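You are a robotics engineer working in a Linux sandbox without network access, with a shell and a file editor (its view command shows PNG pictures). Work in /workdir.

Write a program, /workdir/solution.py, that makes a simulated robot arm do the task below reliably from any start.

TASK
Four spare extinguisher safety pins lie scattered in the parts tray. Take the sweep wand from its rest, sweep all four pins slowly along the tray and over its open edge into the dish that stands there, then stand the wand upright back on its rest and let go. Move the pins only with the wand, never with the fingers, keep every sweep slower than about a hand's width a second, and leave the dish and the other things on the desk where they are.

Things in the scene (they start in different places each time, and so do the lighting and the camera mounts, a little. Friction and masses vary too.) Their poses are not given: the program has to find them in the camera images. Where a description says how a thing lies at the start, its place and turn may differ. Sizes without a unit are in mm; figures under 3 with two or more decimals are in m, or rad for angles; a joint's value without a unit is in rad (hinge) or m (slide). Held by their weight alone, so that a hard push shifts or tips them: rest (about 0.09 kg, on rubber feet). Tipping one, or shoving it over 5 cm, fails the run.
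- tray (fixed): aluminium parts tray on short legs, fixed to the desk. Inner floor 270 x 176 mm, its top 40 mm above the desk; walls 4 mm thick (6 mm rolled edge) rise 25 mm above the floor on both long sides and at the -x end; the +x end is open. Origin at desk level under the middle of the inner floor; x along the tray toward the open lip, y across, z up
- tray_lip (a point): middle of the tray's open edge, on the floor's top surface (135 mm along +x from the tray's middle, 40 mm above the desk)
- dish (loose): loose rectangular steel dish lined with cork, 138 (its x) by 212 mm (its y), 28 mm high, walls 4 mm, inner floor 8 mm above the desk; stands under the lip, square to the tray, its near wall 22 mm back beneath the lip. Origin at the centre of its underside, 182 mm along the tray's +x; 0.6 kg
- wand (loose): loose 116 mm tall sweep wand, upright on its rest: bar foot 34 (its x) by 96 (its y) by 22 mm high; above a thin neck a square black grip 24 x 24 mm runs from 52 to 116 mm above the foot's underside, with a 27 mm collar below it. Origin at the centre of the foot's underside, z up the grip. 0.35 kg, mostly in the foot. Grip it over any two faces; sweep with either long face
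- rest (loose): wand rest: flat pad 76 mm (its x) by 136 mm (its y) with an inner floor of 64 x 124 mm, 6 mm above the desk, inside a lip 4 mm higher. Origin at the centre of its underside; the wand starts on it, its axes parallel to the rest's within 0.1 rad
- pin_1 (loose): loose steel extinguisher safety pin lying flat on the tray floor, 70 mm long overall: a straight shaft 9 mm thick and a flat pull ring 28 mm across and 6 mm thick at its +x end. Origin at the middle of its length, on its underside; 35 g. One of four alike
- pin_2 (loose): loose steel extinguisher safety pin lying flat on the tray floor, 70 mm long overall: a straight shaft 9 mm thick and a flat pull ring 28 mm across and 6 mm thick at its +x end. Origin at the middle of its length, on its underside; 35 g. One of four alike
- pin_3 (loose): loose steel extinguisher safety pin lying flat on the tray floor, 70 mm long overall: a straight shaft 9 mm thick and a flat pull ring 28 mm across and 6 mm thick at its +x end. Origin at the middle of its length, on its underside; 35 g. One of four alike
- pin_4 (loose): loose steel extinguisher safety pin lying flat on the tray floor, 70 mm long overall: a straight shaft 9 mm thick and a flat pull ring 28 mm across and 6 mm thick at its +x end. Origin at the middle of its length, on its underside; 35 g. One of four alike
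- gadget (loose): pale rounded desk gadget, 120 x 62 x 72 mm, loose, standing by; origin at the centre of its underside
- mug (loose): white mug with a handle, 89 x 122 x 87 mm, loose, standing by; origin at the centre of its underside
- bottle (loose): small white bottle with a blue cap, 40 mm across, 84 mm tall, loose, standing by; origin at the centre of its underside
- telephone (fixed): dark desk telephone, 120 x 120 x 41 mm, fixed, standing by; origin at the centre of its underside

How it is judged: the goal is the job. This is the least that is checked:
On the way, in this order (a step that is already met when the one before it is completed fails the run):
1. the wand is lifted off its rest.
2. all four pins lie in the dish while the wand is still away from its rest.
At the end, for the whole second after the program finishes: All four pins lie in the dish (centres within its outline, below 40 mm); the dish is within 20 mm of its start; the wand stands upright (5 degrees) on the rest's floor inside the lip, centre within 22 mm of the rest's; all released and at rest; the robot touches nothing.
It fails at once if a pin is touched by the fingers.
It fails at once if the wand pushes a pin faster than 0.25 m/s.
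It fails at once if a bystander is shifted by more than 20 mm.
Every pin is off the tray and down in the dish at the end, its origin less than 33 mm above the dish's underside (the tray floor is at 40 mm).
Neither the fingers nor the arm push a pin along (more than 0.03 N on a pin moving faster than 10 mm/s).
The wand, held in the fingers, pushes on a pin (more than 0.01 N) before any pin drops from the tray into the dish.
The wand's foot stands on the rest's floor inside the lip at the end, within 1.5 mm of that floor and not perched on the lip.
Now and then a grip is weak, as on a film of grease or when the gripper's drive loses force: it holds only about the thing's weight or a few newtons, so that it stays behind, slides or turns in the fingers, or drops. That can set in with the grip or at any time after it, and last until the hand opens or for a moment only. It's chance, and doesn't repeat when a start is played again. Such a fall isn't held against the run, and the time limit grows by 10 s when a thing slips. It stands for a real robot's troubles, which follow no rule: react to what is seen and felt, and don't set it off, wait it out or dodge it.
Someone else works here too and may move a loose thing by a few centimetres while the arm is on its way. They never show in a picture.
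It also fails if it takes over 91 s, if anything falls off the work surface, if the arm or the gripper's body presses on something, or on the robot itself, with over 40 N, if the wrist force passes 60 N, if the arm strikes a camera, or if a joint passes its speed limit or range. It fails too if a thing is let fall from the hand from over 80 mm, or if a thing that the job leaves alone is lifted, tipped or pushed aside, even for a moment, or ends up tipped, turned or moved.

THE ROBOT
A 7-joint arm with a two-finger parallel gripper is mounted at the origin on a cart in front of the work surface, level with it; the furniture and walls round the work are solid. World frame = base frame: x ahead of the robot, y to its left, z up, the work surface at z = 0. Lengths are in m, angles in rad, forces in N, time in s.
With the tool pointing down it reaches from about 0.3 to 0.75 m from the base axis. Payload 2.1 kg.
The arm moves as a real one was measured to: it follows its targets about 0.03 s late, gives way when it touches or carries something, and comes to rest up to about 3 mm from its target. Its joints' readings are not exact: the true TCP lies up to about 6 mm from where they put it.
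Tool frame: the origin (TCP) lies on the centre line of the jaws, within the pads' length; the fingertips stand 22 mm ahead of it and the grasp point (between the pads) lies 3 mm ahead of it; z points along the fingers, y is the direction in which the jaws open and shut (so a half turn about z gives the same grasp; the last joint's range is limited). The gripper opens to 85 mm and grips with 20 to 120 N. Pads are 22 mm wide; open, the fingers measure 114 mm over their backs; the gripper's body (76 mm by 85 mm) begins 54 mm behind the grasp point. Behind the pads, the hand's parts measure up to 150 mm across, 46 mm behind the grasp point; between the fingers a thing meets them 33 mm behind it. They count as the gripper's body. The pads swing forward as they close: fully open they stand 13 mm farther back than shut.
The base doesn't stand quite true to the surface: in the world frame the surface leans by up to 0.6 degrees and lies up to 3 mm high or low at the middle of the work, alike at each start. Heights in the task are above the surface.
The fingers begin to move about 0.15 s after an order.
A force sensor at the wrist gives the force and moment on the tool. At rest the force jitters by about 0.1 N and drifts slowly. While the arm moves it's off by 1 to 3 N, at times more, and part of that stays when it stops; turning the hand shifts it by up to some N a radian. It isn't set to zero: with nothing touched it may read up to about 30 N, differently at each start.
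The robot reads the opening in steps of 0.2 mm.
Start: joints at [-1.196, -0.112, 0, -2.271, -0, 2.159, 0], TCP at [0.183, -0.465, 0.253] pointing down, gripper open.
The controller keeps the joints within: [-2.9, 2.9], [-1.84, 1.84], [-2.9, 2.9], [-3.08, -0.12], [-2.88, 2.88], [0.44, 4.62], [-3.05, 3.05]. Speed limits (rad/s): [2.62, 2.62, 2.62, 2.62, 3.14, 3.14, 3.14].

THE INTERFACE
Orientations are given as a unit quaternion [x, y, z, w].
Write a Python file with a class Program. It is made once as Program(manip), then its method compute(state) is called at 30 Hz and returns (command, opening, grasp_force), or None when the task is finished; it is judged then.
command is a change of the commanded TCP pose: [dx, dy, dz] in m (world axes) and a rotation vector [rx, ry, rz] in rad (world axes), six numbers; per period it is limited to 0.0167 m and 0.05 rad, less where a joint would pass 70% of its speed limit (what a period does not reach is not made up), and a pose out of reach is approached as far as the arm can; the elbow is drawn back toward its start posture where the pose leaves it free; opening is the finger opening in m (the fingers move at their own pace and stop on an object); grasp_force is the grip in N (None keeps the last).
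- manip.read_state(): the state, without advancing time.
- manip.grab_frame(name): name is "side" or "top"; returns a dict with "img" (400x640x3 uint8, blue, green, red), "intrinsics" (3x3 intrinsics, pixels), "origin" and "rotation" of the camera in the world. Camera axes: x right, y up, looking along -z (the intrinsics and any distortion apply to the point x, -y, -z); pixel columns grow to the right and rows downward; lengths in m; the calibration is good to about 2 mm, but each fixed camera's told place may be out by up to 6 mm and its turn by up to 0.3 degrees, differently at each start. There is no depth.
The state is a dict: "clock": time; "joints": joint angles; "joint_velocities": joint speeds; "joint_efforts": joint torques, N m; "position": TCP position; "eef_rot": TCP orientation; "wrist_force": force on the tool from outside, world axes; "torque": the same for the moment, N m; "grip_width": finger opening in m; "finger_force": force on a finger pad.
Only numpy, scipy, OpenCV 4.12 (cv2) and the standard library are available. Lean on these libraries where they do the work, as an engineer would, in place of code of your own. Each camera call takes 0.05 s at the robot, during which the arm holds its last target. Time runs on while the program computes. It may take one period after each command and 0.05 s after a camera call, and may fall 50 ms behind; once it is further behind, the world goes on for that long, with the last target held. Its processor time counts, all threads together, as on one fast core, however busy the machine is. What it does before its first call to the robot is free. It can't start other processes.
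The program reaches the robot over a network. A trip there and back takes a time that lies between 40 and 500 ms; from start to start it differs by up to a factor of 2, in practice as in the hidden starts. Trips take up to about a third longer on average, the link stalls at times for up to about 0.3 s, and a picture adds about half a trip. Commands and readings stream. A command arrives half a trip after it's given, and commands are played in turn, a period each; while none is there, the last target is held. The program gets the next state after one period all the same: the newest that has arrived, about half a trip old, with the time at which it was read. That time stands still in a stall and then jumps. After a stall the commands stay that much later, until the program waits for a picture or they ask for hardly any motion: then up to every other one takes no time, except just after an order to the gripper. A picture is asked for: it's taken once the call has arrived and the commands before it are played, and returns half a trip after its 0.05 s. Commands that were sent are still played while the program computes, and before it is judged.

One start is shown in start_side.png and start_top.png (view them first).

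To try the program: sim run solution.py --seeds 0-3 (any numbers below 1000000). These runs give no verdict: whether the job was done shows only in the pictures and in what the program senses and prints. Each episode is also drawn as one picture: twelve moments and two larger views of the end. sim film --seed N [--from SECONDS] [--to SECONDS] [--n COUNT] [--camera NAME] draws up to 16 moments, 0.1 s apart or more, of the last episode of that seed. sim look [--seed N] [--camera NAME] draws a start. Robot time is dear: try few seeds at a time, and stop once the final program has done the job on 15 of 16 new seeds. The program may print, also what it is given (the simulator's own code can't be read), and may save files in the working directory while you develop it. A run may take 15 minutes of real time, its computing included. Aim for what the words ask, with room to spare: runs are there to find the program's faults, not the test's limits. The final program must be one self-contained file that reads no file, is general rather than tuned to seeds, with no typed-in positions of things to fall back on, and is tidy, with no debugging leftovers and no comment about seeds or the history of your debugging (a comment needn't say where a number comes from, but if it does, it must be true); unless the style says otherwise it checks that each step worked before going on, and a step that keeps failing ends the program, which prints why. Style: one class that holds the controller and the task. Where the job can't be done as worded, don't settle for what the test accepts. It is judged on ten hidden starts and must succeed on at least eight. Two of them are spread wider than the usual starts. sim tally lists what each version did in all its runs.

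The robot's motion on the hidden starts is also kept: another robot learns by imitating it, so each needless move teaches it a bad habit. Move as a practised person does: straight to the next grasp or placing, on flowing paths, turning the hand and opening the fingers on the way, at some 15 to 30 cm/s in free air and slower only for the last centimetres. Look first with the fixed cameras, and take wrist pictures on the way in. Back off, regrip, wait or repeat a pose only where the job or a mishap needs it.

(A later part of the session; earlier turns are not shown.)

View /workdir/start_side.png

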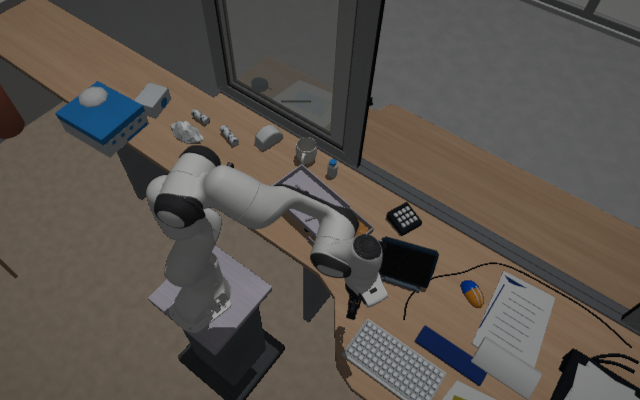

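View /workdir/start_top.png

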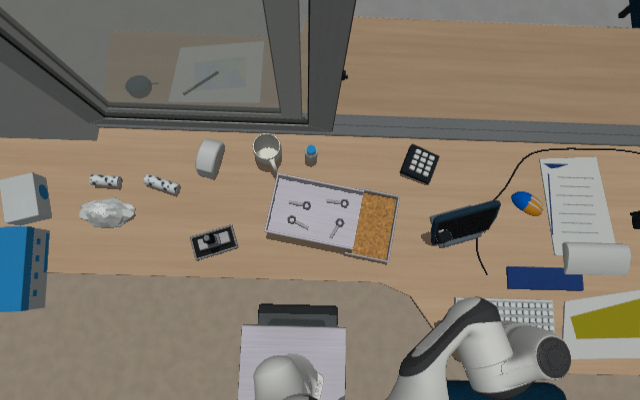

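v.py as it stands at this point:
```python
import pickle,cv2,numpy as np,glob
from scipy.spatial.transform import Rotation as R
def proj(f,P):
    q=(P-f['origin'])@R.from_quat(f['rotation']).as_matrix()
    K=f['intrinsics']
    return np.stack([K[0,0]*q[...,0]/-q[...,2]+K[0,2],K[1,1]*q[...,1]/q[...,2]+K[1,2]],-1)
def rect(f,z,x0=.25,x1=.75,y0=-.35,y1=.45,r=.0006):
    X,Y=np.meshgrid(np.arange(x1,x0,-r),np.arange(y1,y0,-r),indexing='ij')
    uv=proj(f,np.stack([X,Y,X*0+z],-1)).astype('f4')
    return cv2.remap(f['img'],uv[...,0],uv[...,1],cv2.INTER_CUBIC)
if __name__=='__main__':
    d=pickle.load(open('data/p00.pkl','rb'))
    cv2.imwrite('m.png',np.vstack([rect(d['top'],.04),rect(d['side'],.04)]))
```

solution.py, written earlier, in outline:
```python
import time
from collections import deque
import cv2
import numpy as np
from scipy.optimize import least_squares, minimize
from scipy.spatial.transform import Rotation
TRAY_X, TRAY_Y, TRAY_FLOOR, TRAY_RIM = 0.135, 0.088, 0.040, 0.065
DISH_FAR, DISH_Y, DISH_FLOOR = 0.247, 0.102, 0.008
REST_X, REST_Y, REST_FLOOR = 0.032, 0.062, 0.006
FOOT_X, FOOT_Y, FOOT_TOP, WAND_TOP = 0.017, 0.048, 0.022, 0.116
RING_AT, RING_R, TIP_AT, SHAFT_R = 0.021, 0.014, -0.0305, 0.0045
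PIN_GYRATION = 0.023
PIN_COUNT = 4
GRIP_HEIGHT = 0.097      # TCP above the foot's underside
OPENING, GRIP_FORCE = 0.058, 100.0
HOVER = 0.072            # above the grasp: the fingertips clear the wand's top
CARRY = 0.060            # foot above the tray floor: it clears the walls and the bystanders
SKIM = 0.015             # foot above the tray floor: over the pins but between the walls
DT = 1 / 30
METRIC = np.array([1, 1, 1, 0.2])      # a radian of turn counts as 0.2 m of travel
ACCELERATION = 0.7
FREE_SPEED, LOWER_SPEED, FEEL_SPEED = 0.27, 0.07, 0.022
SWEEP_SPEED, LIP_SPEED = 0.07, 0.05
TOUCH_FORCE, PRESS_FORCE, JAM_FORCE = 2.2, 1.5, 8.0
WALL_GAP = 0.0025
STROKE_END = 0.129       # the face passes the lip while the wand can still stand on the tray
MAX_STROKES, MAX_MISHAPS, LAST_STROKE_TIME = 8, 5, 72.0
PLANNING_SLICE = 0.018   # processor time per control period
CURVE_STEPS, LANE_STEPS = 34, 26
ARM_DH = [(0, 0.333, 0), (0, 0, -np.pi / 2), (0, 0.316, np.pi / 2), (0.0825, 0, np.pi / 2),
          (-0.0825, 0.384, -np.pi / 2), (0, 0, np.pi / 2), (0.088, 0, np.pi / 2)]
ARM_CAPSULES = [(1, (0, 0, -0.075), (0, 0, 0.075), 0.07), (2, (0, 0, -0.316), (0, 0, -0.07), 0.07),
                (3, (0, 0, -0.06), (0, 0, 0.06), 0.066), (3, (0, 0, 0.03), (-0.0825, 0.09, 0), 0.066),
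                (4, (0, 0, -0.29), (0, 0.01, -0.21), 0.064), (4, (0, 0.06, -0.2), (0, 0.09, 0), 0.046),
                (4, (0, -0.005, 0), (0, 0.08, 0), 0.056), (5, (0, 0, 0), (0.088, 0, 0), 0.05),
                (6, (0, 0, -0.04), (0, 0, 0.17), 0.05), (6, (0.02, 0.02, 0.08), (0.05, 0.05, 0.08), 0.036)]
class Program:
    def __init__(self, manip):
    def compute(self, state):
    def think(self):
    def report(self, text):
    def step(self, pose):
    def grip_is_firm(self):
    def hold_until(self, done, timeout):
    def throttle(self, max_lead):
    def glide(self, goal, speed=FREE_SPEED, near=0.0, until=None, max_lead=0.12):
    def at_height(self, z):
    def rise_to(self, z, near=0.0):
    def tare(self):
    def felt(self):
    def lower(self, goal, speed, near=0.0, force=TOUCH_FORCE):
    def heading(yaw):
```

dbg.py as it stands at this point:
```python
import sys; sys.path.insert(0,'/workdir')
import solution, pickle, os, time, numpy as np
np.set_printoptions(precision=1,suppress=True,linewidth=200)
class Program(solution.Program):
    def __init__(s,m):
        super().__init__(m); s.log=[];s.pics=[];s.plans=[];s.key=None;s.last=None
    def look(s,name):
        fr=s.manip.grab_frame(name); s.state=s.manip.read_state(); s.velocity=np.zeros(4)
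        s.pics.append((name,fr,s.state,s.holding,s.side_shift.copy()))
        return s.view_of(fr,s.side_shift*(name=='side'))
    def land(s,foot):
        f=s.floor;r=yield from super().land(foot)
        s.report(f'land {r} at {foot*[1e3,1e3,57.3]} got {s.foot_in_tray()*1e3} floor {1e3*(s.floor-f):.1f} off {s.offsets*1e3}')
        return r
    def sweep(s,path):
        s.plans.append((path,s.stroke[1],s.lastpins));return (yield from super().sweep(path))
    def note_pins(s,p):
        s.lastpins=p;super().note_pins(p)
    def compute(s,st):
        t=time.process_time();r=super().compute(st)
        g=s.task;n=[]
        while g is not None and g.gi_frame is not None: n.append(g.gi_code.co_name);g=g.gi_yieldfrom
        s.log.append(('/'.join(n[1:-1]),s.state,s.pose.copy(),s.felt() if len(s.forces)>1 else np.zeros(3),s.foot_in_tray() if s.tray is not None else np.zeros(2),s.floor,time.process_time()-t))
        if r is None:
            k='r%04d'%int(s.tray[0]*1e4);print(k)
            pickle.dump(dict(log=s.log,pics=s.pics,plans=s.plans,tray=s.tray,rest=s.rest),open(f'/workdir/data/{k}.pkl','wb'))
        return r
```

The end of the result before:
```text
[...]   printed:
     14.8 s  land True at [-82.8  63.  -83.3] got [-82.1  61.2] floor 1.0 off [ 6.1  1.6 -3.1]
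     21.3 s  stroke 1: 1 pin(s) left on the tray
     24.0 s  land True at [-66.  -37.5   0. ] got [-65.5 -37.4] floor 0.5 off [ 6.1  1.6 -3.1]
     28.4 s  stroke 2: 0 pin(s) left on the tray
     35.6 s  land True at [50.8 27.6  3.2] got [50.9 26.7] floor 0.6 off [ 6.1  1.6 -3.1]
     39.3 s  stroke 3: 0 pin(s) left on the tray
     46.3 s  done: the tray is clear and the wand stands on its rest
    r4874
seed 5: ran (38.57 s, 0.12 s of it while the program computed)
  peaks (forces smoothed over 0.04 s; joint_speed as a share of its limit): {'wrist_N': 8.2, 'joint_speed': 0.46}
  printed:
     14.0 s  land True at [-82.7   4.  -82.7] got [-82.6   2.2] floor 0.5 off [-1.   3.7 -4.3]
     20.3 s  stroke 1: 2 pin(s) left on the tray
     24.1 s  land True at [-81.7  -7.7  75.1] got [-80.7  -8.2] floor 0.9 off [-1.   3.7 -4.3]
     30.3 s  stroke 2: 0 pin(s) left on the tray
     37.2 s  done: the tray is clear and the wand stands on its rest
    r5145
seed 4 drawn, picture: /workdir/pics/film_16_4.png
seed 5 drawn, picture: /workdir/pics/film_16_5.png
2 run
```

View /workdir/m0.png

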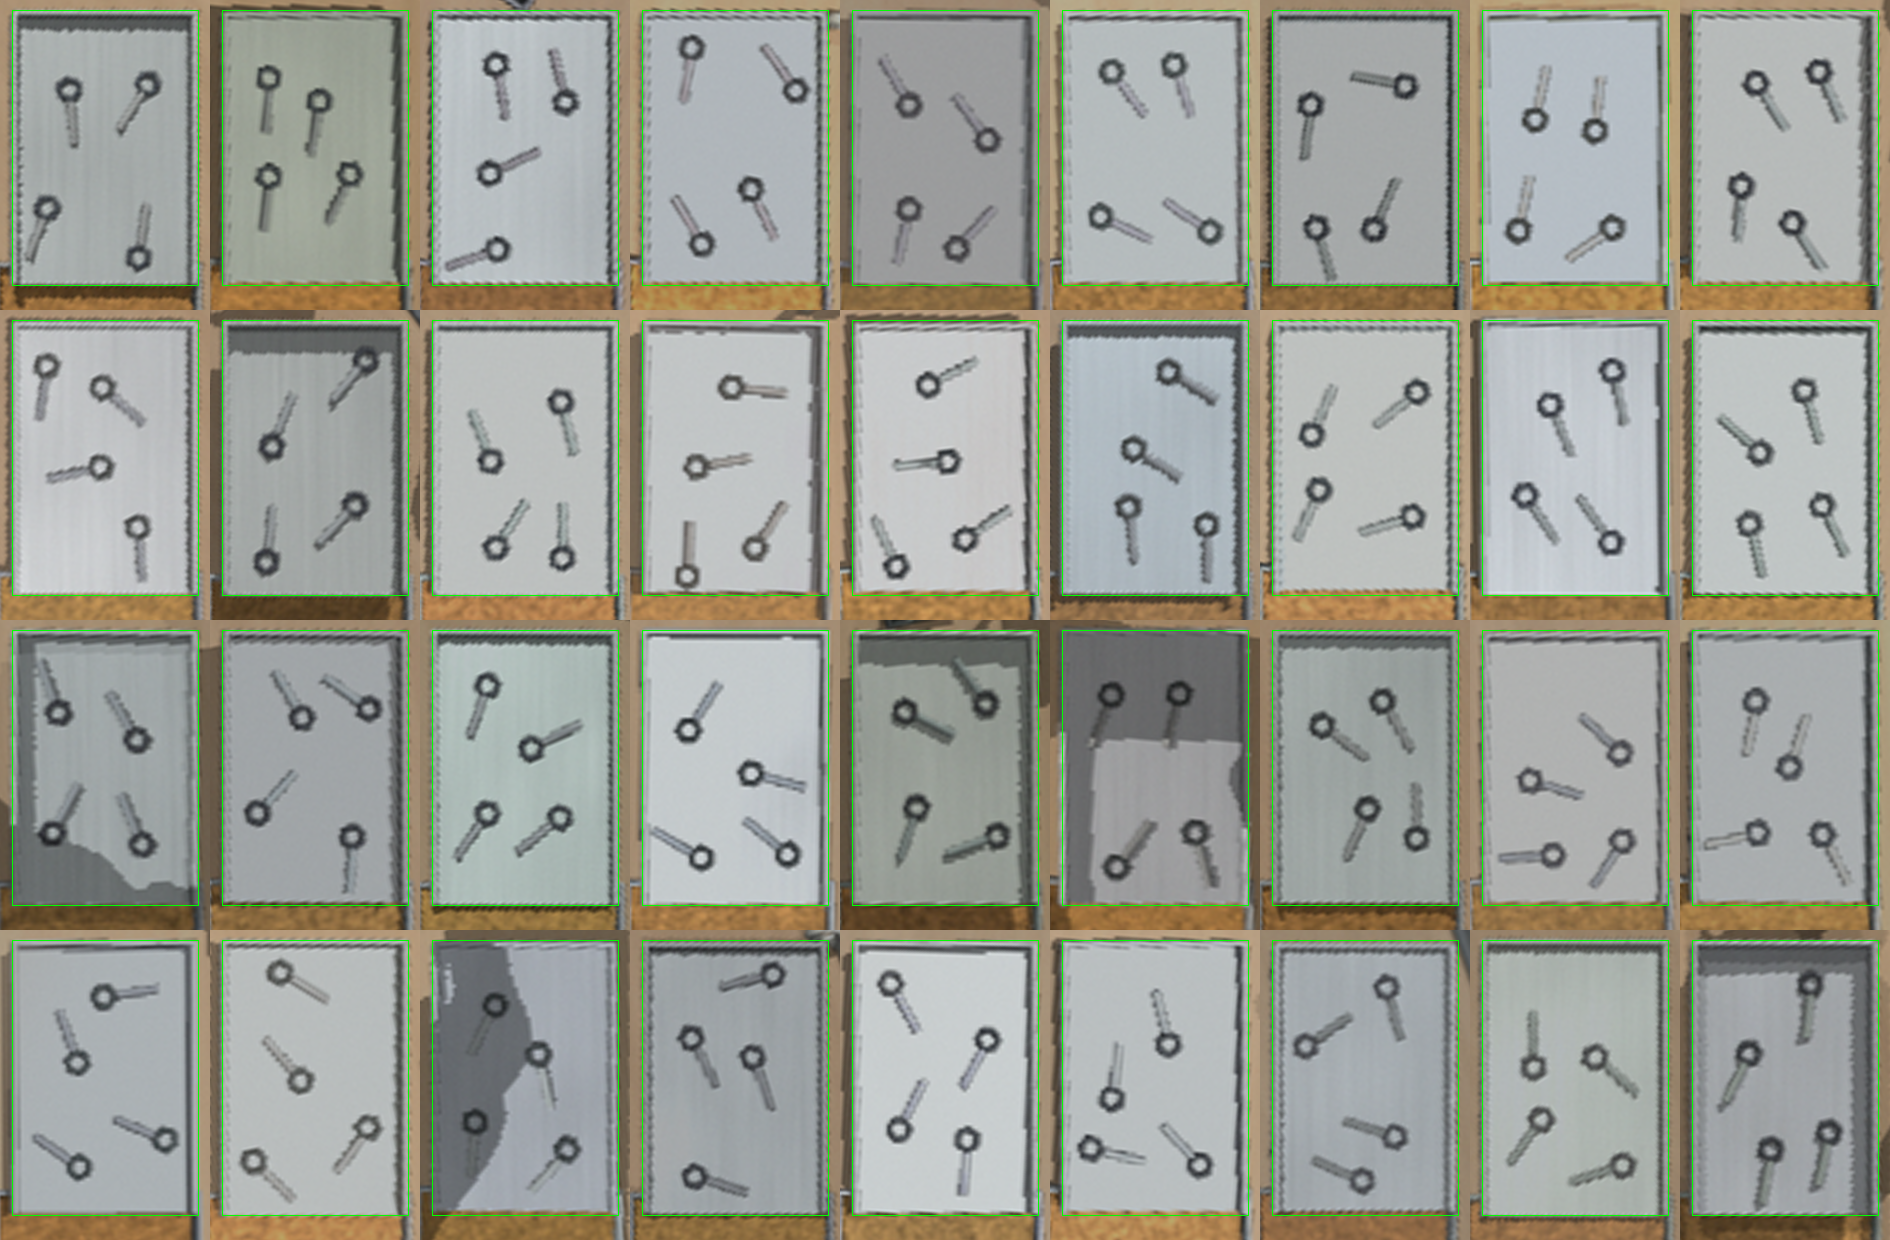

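```bash
cd /workdir; cat > an.py <<'E'
from solution import *
import pickle,sys
np.set_printoptions(precision=1,suppress=True,linewidth=200)
rows=[]
V='-v' in sys.argv
for k in [a for a in sys.argv[1:] if a[0]=='r']:
    d=pickle.load(open(f'data/{k}.pkl','rb'));p=Program(None);p.tray=d['tray'];row=[]
    last=None;n=0
    for tag,st,pose,felt,foot,floor,cpu in d['log']:
        n+=1
        if V and (tag!=last or ('sweep' in tag and n%12==0) or ('feel' in tag and n%6==0)):
            f=p.local(np.r_[0,0,p.tray[2]],felt)
            print('%.2f'%st['clock'],tag[-45:],foot*1e3,'h%.1f'%(1e3*(st['position'][2]-(floor or 0))),np.r_[f,felt[2]],'%.0f'%(cpu*1e3))
        last=tag
    xs,ys=np.arange(-.15,.26,.0012),np.arange(-.115,.115,.0012)
    px=lambda x,y:(int((y+.115)/.0012),int((x+.15)/.0012))
    for name,fr,st,hold,sh in d['pics'][1:]:
        p.state=st;p.holding=hold;v=p.view_of(fr,sh*(name=='side'))
        im=cv2.remap(fr['img'],p.project(v,p.grid(p.tray,xs,ys,.045)),None,cv2.INTER_CUBIC)
        for x,y,a in p.find_pins([v]): cv2.line(im,px(x+.021*np.cos(a),y+.021*np.sin(a)),px(x-.035*np.cos(a),y-.035*np.sin(a)),(0,0,255))
        cv2.putText(im,'%s %.0f'%(k,st['clock']),(2,12),0,.4,(255,255,0))
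        if name=='top' or (hold and st['position'][1]<.1): row.append(im)
    for path,left,pins in d['plans']:
        im=np.full_like(row[0],255);cv2.rectangle(im,px(-.135,-.088),px(.135,.088),0)
        for j in list(range(0,34,5))+[-1]:
            cv2.polylines(im,[np.array([px(*q[:2]) for q in p.place(path[j],np.array([(i*.017,j*.048,0) for i,j in((1,1),(1,-1),(-1,-1),(-1,1))]))])],True,(0,0,255) if j==0 else (200,200,200))
        for Q,col in((left,(0,200,0)),(pins,(255,0,0))):
            for x,y,a in Q:
                c,s=np.cos(a),np.sin(a);cv2.circle(im,px(x+.021*c,y+.021*s),11,col);cv2.line(im,px(x+.007*c,y+.007*s),px(x-.033*c,y-.033*s),col,5)
        row.append(im)
    row+=[row[0]*0]*(-len(row)%10)
    rows+=[np.hstack(row[i:i+10]) for i in range(0,len(row),10)]
cv2.imwrite('m.png',np.vstack(rows))
E
python3 an.py r4874 -v; python3 an.py r4874 r5145
```

View /workdir/m.png

View /workdir/pics/film_16_5.png

```text
0.17 fetch_wand/glide [ 474.2 -236.3] h252.7 [0. 0. 0.] 283
4.60 fetch_wand/lower/glide [-313.    -8.9] h174.6 [ 0.1 -0.1 -0.4] 47
5.45 fetch_wand/close_fingers/hold_until [-313.3  -12.2] h114.8 [ 0.4 -0.1  0. ] 19
5.98 clear_tray/make_stroke/rise_to/glide [-313.7   -9.8] h-34.0 [0.4 0.8 2.3] 0
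6.52 nd/land/feel_corner/enter_tray/carry_to/glide [-313.6   -9.3] h15.1 [ 0.2  0.2 -3.4] 0
6.65 nd/land/feel_corner/enter_tray/carry_to/glide [-313.3  -10.5] h42.8 [ 0.2 -0.  -1.3] 0
6.85 nd/land/feel_corner/enter_tray/carry_to/glide [-308.3   -9.4] h59.2 [-0.8 -0.1 -4.2] 0
7.05 nd/land/feel_corner/enter_tray/carry_to/glide [-287.6   -5.7] h71.3 [-0.   1.2 -1.8] 0
7.25 nd/land/feel_corner/enter_tray/carry_to/glide [-254.8   -1.7] h67.4 [ 2.3  1.  -3.8] 0
7.45 nd/land/feel_corner/enter_tray/carry_to/glide [-224.6    2.7] h66.2 [ 1.8  1.5 -3.2] 0
7.64 nd/land/feel_corner/enter_tray/carry_to/glide [-194.8    7.1] h64.2 [ 2.1  2.2 -2.3] 0
7.84 nd/land/feel_corner/enter_tray/carry_to/glide [-164.1   11.7] h62.2 [ 3.4  3.6 -3.3] 0
8.05 nd/land/feel_corner/enter_tray/carry_to/glide [-132.7   16.3] h60.3 [ 3.8  4.3 -2.5] 0
8.15 /land/land/feel_corner/enter_tray/lower/glide [-120.8   18.1] h59.5 [ 0.5  0.3 -0.2] 0
8.25 /land/land/feel_corner/enter_tray/lower/glide [-112.7   19.2] h59.0 [-0.6  0.5  0.3] 0
8.45 /land/land/feel_corner/enter_tray/lower/glide [-104.    19.8] h55.9 [-0.4  0.   0.9] 1
8.65 /land/land/feel_corner/enter_tray/lower/glide [-104.5   19. ] h40.0 [-0.7  0.6 -0.4] 0
8.85 _tray/make_stroke/land/land/feel_corner/glide [-104.5   19.3] h26.7 [ 0.1 -0.1  0.3] 0
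9.05 _tray/make_stroke/land/land/feel_corner/glide [-104.7   19.2] h13.5 [ 0.3 -0.5 -0.5] 1
9.25 _tray/make_stroke/land/land/feel_corner/glide [-104.8   24.4] h14.4 [0.4 0.3 0.6] 0
9.43 _tray/make_stroke/land/land/feel_corner/glide [-104.7   27.8] h13.9 [-0.1 -0.4 -0.1] 0
9.65 _tray/make_stroke/land/land/feel_corner/glide [-104.7   33. ] h13.9 [0.5 0.1 0.4] 0
9.84 _tray/make_stroke/land/land/feel_corner/glide [-104.7   37.1] h13.9 [0.5 0.  0.2] 0
10.05 _tray/make_stroke/land/land/feel_corner/glide [-104.6   41.8] h13.8 [ 0.5 -0.4 -0. ] 0
10.25 _tray/make_stroke/land/land/feel_corner/glide [-104.6   46.1] h13.8 [-0.2 -0.1  0.2] 0
10.45 _tray/make_stroke/land/land/feel_corner/glide [-104.3   49. ] h13.4 [ 0.2 -2.   0.2] 0
10.64 _tray/make_stroke/land/land/feel_corner/glide [-104.2   49.6] h13.1 [ 0.  -5.4  1.2] 0
10.85 _tray/make_stroke/land/land/feel_corner/glide [-104.6   46.3] h13.2 [ 0.3  0.5 -0.1] 0
11.05 _tray/make_stroke/land/land/feel_corner/glide [-108.5   42.6] h14.3 [-0.1 -0.   0.5] 0
11.24 _tray/make_stroke/land/land/feel_corner/glide [-112.3   42.8] h13.9 [ 0.5 -0.3  0.1] 0
11.45 _tray/make_stroke/land/land/feel_corner/glide [-117.1   43.1] h14.0 [ 0.  -0.1  0.1] 0
11.65 _tray/make_stroke/land/land/feel_corner/glide [-120.8   43.1] h13.8 [ 2.8 -0.2  0.4] 0
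11.78 clear_tray/make_stroke/land/land/glide [-118.6   34.3] h13.8 [ 4.8 -0.2  0.8] 0
14.11 clear_tray/make_stroke/land/land/lower/glide [-78.8  56.1] h13.8 [-0.6  0.7 -0.2] 1
14.82 clear_tray/make_stroke/sweep/sweep [-82.1  61.2] h0.0 [ 0.8 -0.5  4.9] 0
15.05 clear_tray/make_stroke/sweep/sweep [-82.4  61.6] h-0.0 [ 1.1 -0.2  5.8] 0
15.45 clear_tray/make_stroke/sweep/sweep [-82.4  50.9] h0.1 [0.7 1.2 4.3] 0
15.85 clear_tray/make_stroke/sweep/sweep [-83.6  35.2] h0.2 [1.7 1.4 3. ] 0
16.25 clear_tray/make_stroke/sweep/sweep [-85.1  22.7] h0.3 [2.  2.2 2.8] 0
16.65 clear_tray/make_stroke/sweep/sweep [-78.7   8.6] h0.4 [2.5 4.1 2.2] 0
17.04 clear_tray/make_stroke/sweep/sweep [-65.8  -1.2] h0.6 [1.8 4.6 3.1] 0
17.45 clear_tray/make_stroke/sweep/sweep [-46.3  -6.2] h0.9 [2.5 4.5 2.3] 0
17.84 clear_tray/make_stroke/sweep/sweep [-23.4  -6.4] h1.1 [2.7 4.5 2.8] 0
18.25 clear_tray/make_stroke/sweep/sweep [ 2.9 -4.1] h1.3 [2.5 5.1 2.1] 0
18.65 clear_tray/make_stroke/sweep/sweep [30.6 -3.1] h1.5 [1.9 4.8 2.4] 0
19.05 clear_tray/make_stroke/sweep/sweep [58.5 -3.2] h1.7 [1.9 5.2 2.6] 0
19.45 clear_tray/make_stroke/sweep/sweep [83.3 -4.2] h2.0 [2.1 4.5 2.1] 0
19.84 clear_tray/make_stroke/sweep/sweep [103.1  -4.4] h2.2 [2.2 4.8 1.6] 0
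20.22 clear_tray/make_stroke/rise_to/glide [122.   -4.1] h2.1 [2.3 5.4 1.5] 0
21.32 clear_tray/make_stroke/glide [128.  -4.] h58.5 [3.2 4.8 0.7] 17
21.88 ke_stroke/land/land/enter_tray/carry_to/glide [ 68.3 -12.3] h59.3 [ 3.8  4.2 -0.2] 9
22.28 /make_stroke/land/land/enter_tray/lower/glide [-32.6 -27.8] h59.8 [-0.3 -0.1 -0.2] 0
23.05 clear_tray/make_stroke/land/land/glide [-64.9 -33.8] h27.4 [ 0.6 -0.7  1.4] 1
23.15 clear_tray/make_stroke/land/land/lower/glide [-65. -34.] h20.4 [ 0.2 -0.2 -0.2] 0
24.02 clear_tray/make_stroke/sweep/sweep [-65.5 -37.4] h0.0 [-0.   0.1  3.2] 0
24.38 clear_tray/make_stroke/sweep/sweep [-62.2 -36.5] h0.1 [-1.1  0.1  2.1] 0
24.78 clear_tray/make_stroke/sweep/sweep [-34.9 -37.1] h0.2 [-0.7  0.6  1.5] 0
25.18 clear_tray/make_stroke/sweep/sweep [ -7.2 -37. ] h0.5 [-1.   0.3  1.9] 0
25.58 clear_tray/make_stroke/sweep/sweep [ 20.7 -36.9] h0.7 [-0.4  0.3  2.1] 0
25.98 clear_tray/make_stroke/sweep/sweep [ 48.6 -36.8] h0.9 [-0.7  0.2  3. ] 0
26.38 clear_tray/make_stroke/sweep/sweep [ 75.1 -37.1] h1.2 [-1.  -0.   2.2] 1
26.78 clear_tray/make_stroke/sweep/sweep [ 96.  -36.9] h1.6 [-0.7  1.5  1.1] 0
27.18 clear_tray/make_stroke/sweep/sweep [116.2 -36.6] h1.7 [-1.4  0.5  2.1] 0
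27.32 clear_tray/make_stroke/rise_to/glide [122.9 -36.5] h1.7 [-0.9  0.6  2.6] 0
28.42 clear_tray/look_from_rest/carry_to/glide [128.7 -37.5] h60.2 [-0.1 -0.1  2. ] 26
30.65 clear_tray/look_from_rest/glide [-287.8  -11.2] h59.4 [-3.7 -4.5 -0. ] 0
31.30 clear_tray/make_stroke/glide [-313.9   -7.3] h59.4 [-3.  -4.9  0.6] 23
31.70 ke_stroke/land/land/enter_tray/carry_to/glide [-296.   -5.] h59.2 [-4.8 -6.   0.2] 3
33.33 /make_stroke/land/land/enter_tray/lower/glide [27.6 23.3] h60.3 [-0.   0.7  0.5] 0
34.16 clear_tray/make_stroke/land/land/glide [50.9 26.4] h32.4 [-1.3  0.2 -0. ] 1
34.23 clear_tray/make_stroke/land/land/lower/glide [50.6 25.9] h31.1 [-0.1  0.   1.2] 0
35.60 clear_tray/make_stroke/sweep/sweep [50.9 26.7] h0.0 [-0.  -0.8  4.8] 1
35.73 clear_tray/make_stroke/sweep/sweep [50.9 26.6] h-0.1 [-0.2 -1.9  9.8] 0
36.13 clear_tray/make_stroke/sweep/sweep [52.8 26.9] h0.2 [-1.6 -0.3  3.2] 0
36.53 clear_tray/make_stroke/sweep/sweep [78.  26.4] h0.5 [ 0.6 -0.2  0.1] 0
36.93 clear_tray/make_stroke/sweep/sweep [101.9  27.1] h0.7 [0.3 0.  0.1] 0
37.27 clear_tray/make_stroke/sweep/sweep [114.3  27.4] h0.8 [-0.6 -0.9  1.1] 0
37.73 clear_tray/make_stroke/sweep/sweep [112.8  28.4] h0.7 [-0.2  0.4  2.7] 0
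37.99 clear_tray/make_stroke/rise_to/glide [110.5  26.6] h0.7 [-1.3  0.   1.7] 0
39.27 clear_tray/look_from_rest/carry_to/glide [127.9  25.9] h60.5 [-0.2  0.2 -3.1] 21
41.51 clear_tray/look_from_rest/glide [-268.6   -5.7] h59.8 [-2.4 -4.5 -0.3] 0
42.25 put_wand_back/set_down/lower/glide [-313.9   -7.4] h59.7 [-0.5 -0.6  0. ] 28
44.32 put_wand_back/set_down/glide [-314.1   -8.5] h-36.1 [ 0.9 -0.6  3.3] 0
44.52 put_wand_back/open_fingers/hold_until [-314.    -8.5] h-36.2 [ 1.  -0.8  6.6] 0
44.95 put_wand_back/rise_to/glide [-314.8   -7.3] h-33.9 [0.4 0.1 3.3] 0
46.27  [-314.5   -7.3] h67.9 [1.  0.4 3.3] 18
```

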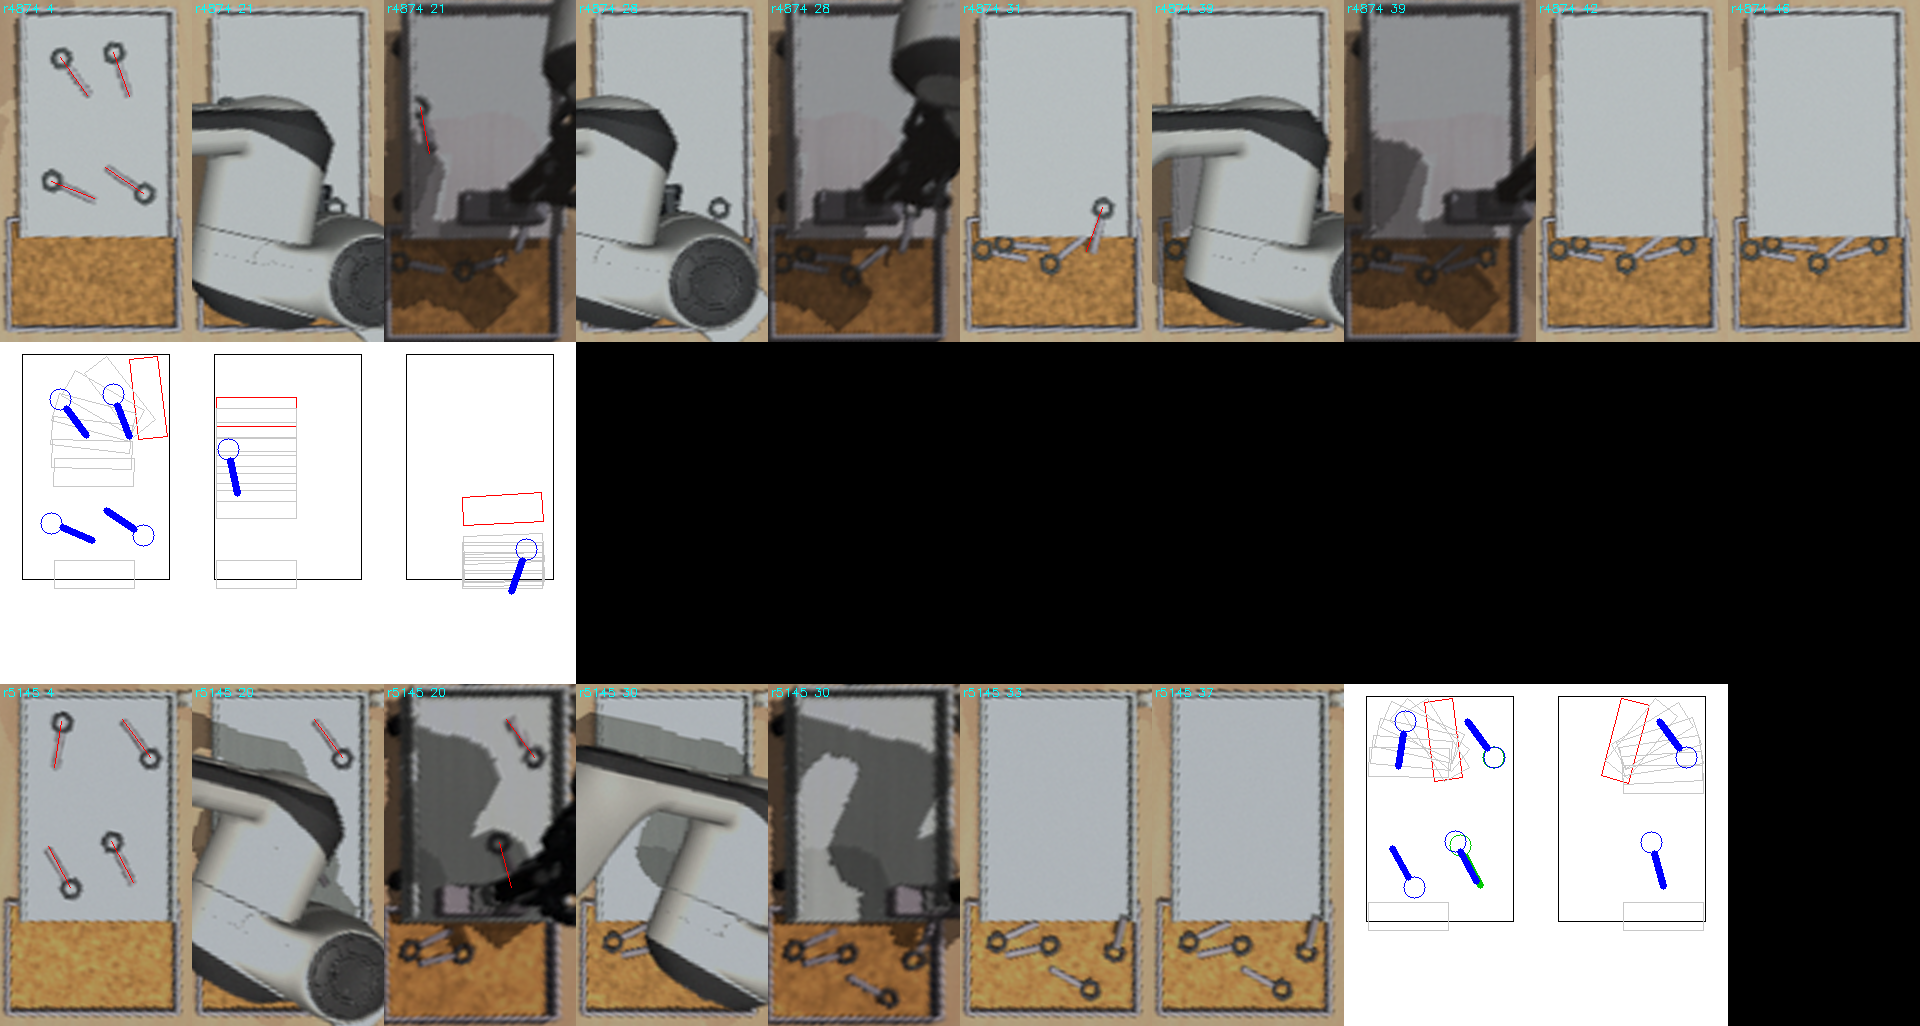

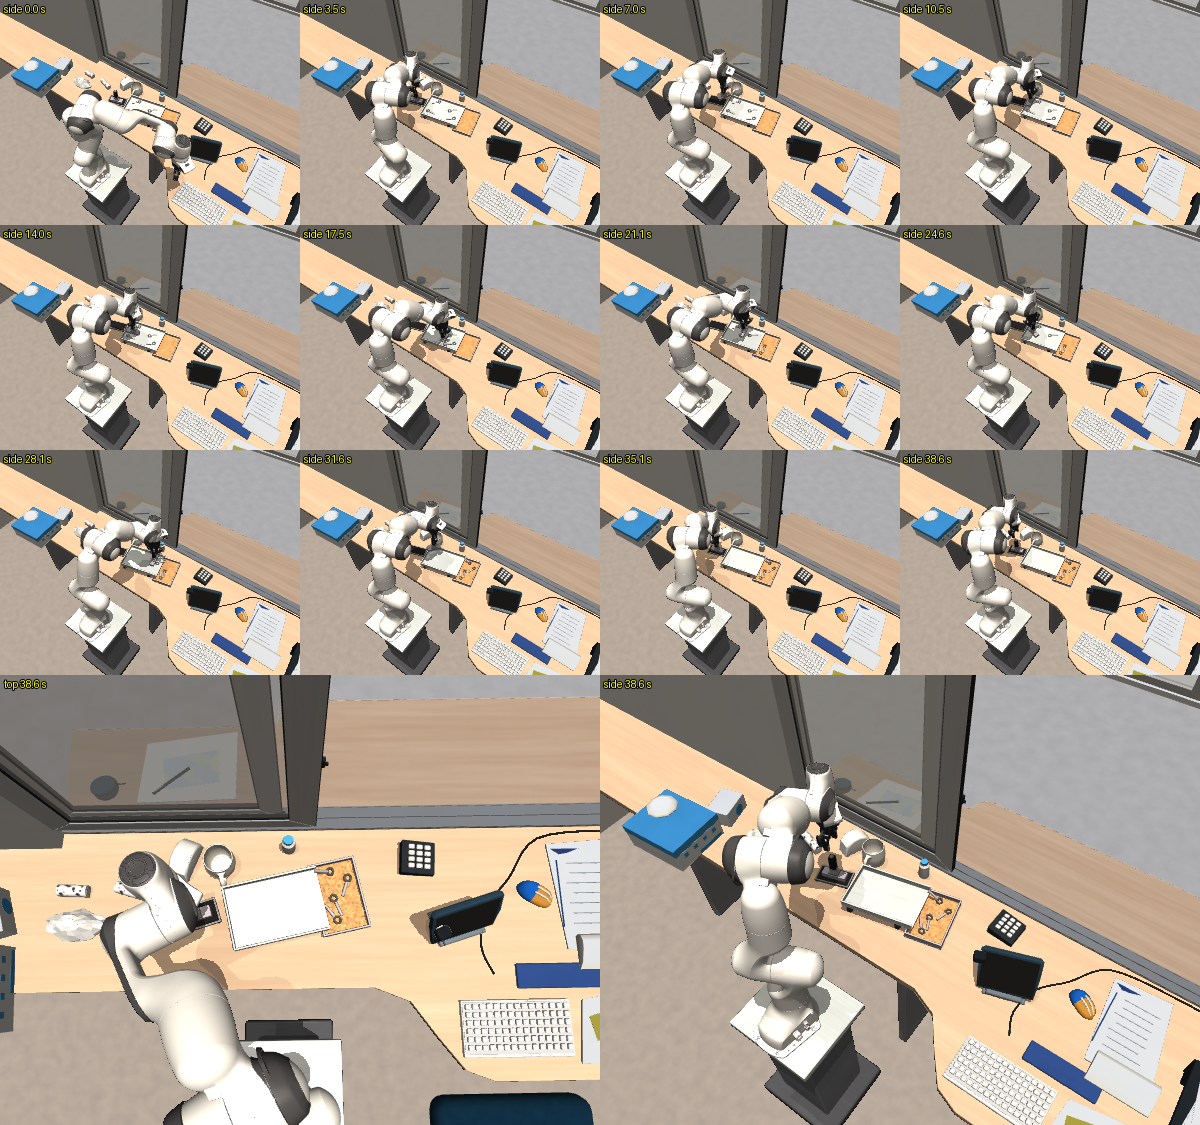

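```bash
cd /workdir; python3 -c "
import pickle,numpy as np
np.set_printoptions(precision=1,suppress=True,linewidth=200)
d=pickle.load(open('data/r4874.pkl','rb'))
for tag,st,pose,felt,foot,floor,cpu in d['log']:
    if 36.9<st['clock']<38.3: print('%.3f'%st['clock'],tag[-15:],pose*1e3,st['position']*1e3,foot*1e3,felt,st['torque'])
"; python3 - <<'E'
import pickle,cv2,numpy as np
d=pickle.load(open('/workdir/data/p03.pkl','rb'))
a=cv2.resize(d['top']['img'][60:180,240:400],None,fx=6,fy=6,interpolation=cv2.INTER_CUBIC);b=cv2.resize(d['side']['img'][90:210,280:440],None,fx=6,fy=6,interpolation=cv2.INTER_CUBIC)
import sys;sys.path.insert(0,'/workdir')
from v import proj
for im,f,o in((a,d['top'],(240,60)),(b,d['side'],(280,90))):
    for x,col in((.75,(0,0,255)),(.78,(0,255,0)),(.81,(255,0,0))):
        P=(proj(f,np.array([[x,-.3,0],[x,.3,0]]))-o+.5)*6;cv2.line(im,P[0].astype(int),P[1].astype(int),col)
cv2.imwrite('/workdir/m.png',np.hstack([a,b]))
E
```

View /workdir/m.png

```text
36.933 oke/sweep/sweep [ 507.1 -150.6  141.  -126.5] [ 508.1 -134.3  140.3] [101.9  27.1] [-0.  -0.3  0.1] [-0.1  0.1  0. ]
36.967 oke/sweep/sweep [ 506.8 -152.3  141.  -128.1] [ 507.9 -135.9  140.3] [103.5  27.1] [ 0.  -0.7  0.2] [-0.1  0.1 -0. ]
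36.992 oke/sweep/sweep [ 506.5 -154.1  141.  -129.9] [ 507.8 -136.8  140.3] [104.4  27.2] [ 0.1 -0.9  0.3] [-0.1  0.1  0. ]
37.033 oke/sweep/sweep [ 506.3 -155.7  141.  -132.1] [ 507.8 -137.6  140.2] [105.2  27.2] [ 0.1 -0.4  0.4] [-0.1  0.1  0. ]
37.067 oke/sweep/sweep [ 505.9 -157.3  140.9 -135.5] [ 507.8 -138.   140.2] [105.5  27.3] [0.2 0.3 0.5] [ 0.   0.2 -0. ]
37.092 oke/sweep/sweep [ 505.8 -156.4  140.9 -141. ] [ 507.8 -138.2  140.2] [105.8  27.3] [0.3 0.6 0.4] [0.1 0.1 0. ]
37.133 oke/sweep/sweep [ 505.9 -154.8  140.9 -142.9] [ 507.7 -139.   140.2] [106.5  27.3] [0.2 0.8 0.4] [0.1 0.1 0. ]
37.167 oke/sweep/sweep [ 506.1 -153.2  140.9 -144.2] [ 507.5 -140.1  140.2] [107.7  27.4] [0.1 1.1 0.5] [ 0.2  0.1 -0. ]
37.200 oke/sweep/sweep [ 506.2 -151.6  140.9 -145.3] [ 507.3 -141.9  140.3] [109.4  27.4] [0.1 1.5 0.6] [ 0.2  0.1 -0. ]
37.233 oke/sweep/sweep [ 506.3 -150.   140.8 -146.2] [ 507.  -144.1  140.3] [111.7  27.5] [-0.1  1.5  0.4] [0.1 0.1 0. ]
37.267 oke/sweep/sweep [ 506.5 -148.4  140.8 -146.9] [ 506.6 -146.7  140.3] [114.3  27.4] [-0.6  1.1  0.8] [0.1 0.1 0. ]
37.267 oke/sweep/sweep [ 506.6 -146.8  140.8 -147.6] [ 506.6 -146.7  140.3] [114.3  27.4] [-0.8  0.8  1.1] [0.1 0.1 0. ]
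37.267 oke/sweep/sweep [ 506.8 -145.1  140.8 -148.2] [ 506.6 -146.7  140.3] [114.3  27.4] [-0.8  0.8  1.1] [0.1 0.1 0. ]
37.267 oke/sweep/sweep [ 506.9 -143.5  140.8 -148.8] [ 506.6 -146.7  140.3] [114.3  27.4] [-0.8  0.8  1.1] [0.1 0.1 0. ]
37.267 oke/sweep/sweep [ 507.1 -141.9  140.8 -149.3] [ 506.6 -146.7  140.3] [114.3  27.4] [-0.8  0.8  1.1] [0.1 0.1 0. ]
37.267 oke/sweep/sweep [ 507.2 -140.2  140.8 -149.8] [ 506.6 -146.7  140.3] [114.3  27.4] [-0.8  0.8  1.1] [0.1 0.1 0. ]
37.267 oke/sweep/sweep [ 507.1 -139.1  140.8 -150.6] [ 506.6 -146.7  140.3] [114.3  27.4] [-0.8  0.8  1.1] [0.1 0.1 0. ]
37.492 oke/sweep/sweep [ 506.9 -140.7  140.8 -150.7] [ 504.7 -158.5  140.3] [126.1  27.4] [-0.5 -0.2  1.6] [-0.1  0.1  0. ]
37.525 oke/sweep/sweep [ 506.6 -142.3  140.8 -150.7] [ 504.8 -158.3  140.3] [125.9  27.4] [-0.4 -1.4  1.9] [-0.4  0.3  0. ]
37.567 oke/sweep/sweep [ 506.3 -144.   140.8 -150.7] [ 505.1 -156.9  140.3] [124.4  27.5] [-0.8 -1.5  2. ] [-0.4  0.3  0. ]
37.600 oke/sweep/sweep [ 506.1 -145.6  140.8 -150.7] [ 505.6 -155.1  140.2] [122.5  27.7] [-1.1 -1.2  2.3] [-0.4  0.3  0. ]
37.633 oke/sweep/sweep [ 505.8 -147.3  140.8 -150.7] [ 506.3 -152.8  140.2] [120.1  28. ] [-0.8 -1.   2.5] [-0.3  0.3  0. ]
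37.667 oke/sweep/sweep [ 505.6 -148.9  140.8 -150.7] [ 506.9 -150.4  140.2] [117.6  28.3] [-0.3 -0.6  2.5] [-0.3  0.3  0. ]
37.700 oke/sweep/sweep [ 505.3 -150.6  140.8 -150.7] [ 507.5 -148.   140.2] [115.1  28.4] [ 0.  -0.2  2.4] [-0.2  0.2  0. ]
37.733 oke/sweep/sweep [ 505.1 -152.2  140.8 -150.7] [ 507.8 -145.8  140.2] [112.8  28.4] [0.4 0.1 2.7] [-0.2  0.2  0. ]
37.767 oke/sweep/sweep [ 504.8 -153.9  140.9 -150.7] [ 507.9 -143.9  140.2] [110.9  28.2] [0.7 0.  3. ] [-0.2  0.2  0. ]
37.800 oke/sweep/sweep [ 504.6 -155.5  140.9 -150.7] [ 507.9 -142.2  140.2] [109.3  27.9] [ 0.5 -0.2  2.7] [-0.2  0.2  0.1]
37.833 oke/sweep/sweep [ 504.4 -157.1  140.9 -150.7] [ 507.8 -140.9  140.2] [107.9  27.6] [-0.1 -0.2  2.6] [-0.2  0.2  0. ]
37.867 oke/sweep/sweep [ 504.2 -158.4  140.9 -150.7] [ 507.6 -140.   140.2] [107.   27.3] [-0.3  0.3  2.4] [-0.   0.1  0. ]
37.892 oke/sweep/sweep [ 504.  -159.5  140.9 -150.7] [ 507.5 -139.8  140.2] [106.9  27.1] [0.  0.9 2. ] [0.1 0.  0. ]
37.933 oke/sweep/sweep [ 503.9 -160.2  141.  -150.7] [ 507.2 -140.5  140.2] [107.6  26.9] [0.3 1.3 1.8] [ 0.3  0.1 -0. ]
37.967 oke/sweep/sweep [ 503.8 -160.5  141.  -150.7] [ 506.8 -141.9  140.2] [109.   26.8] [0.4 1.5 1.6] [ 0.2  0.1 -0. ]
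37.992 e/rise_to/glide [ 503.8 -160.7  141.8 -150.7] [ 506.4 -143.3  140.2] [110.5  26.6] [0.2 1.3 1.7] [ 0.2  0.1 -0. ]
38.033 e/rise_to/glide [ 503.8 -160.9  143.3 -150.7] [ 505.6 -146.2  140.2] [113.4  26.2] [-0.2  1.1  1.7] [ 0.1  0.1 -0. ]
38.067 e/rise_to/glide [ 503.7 -161.1  145.7 -150.7] [ 505.  -148.6  140.2] [115.9  25.9] [-0.2  0.6  1.7] [ 0.   0.2 -0. ]
38.100 e/rise_to/glide [ 503.7 -161.2  148.8 -150.7] [ 504.3 -150.9  140.3] [118.4  25.6] [-0.1 -0.2  1.7] [-0.   0.1 -0. ]
38.125 e/rise_to/glide [ 503.7 -161.3  152.7 -150.7] [ 503.9 -152.5  140.3] [120.   25.4] [-0.3 -0.5  1.4] [-0.1  0.1  0. ]
38.167 e/rise_to/glide [ 503.7 -161.4  157.3 -150.7] [ 503.2 -154.8  140.3] [122.4  25.1] [-0.7 -0.3  1. ] [-0.   0.2  0. ]
38.192 e/rise_to/glide [ 503.7 -161.3  162.8 -150.7] [ 502.9 -155.9  140.3] [123.5  25. ] [-0.8 -0.3  0.9] [-0.   0.2  0. ]
38.225 e/rise_to/glide [ 503.7 -161.2  169.  -150.7] [ 502.7 -157.2  140.3] [124.9  25. ] [-0.7 -0.4  1.1] [-0.   0.1 -0. ]
38.267 e/rise_to/glide [ 503.7 -161.1  174.7 -150.7] [ 502.6 -158.6  140.3] [126.3  25.2] [-0.5 -0.   1.3] [0.  0.2 0. ]
```

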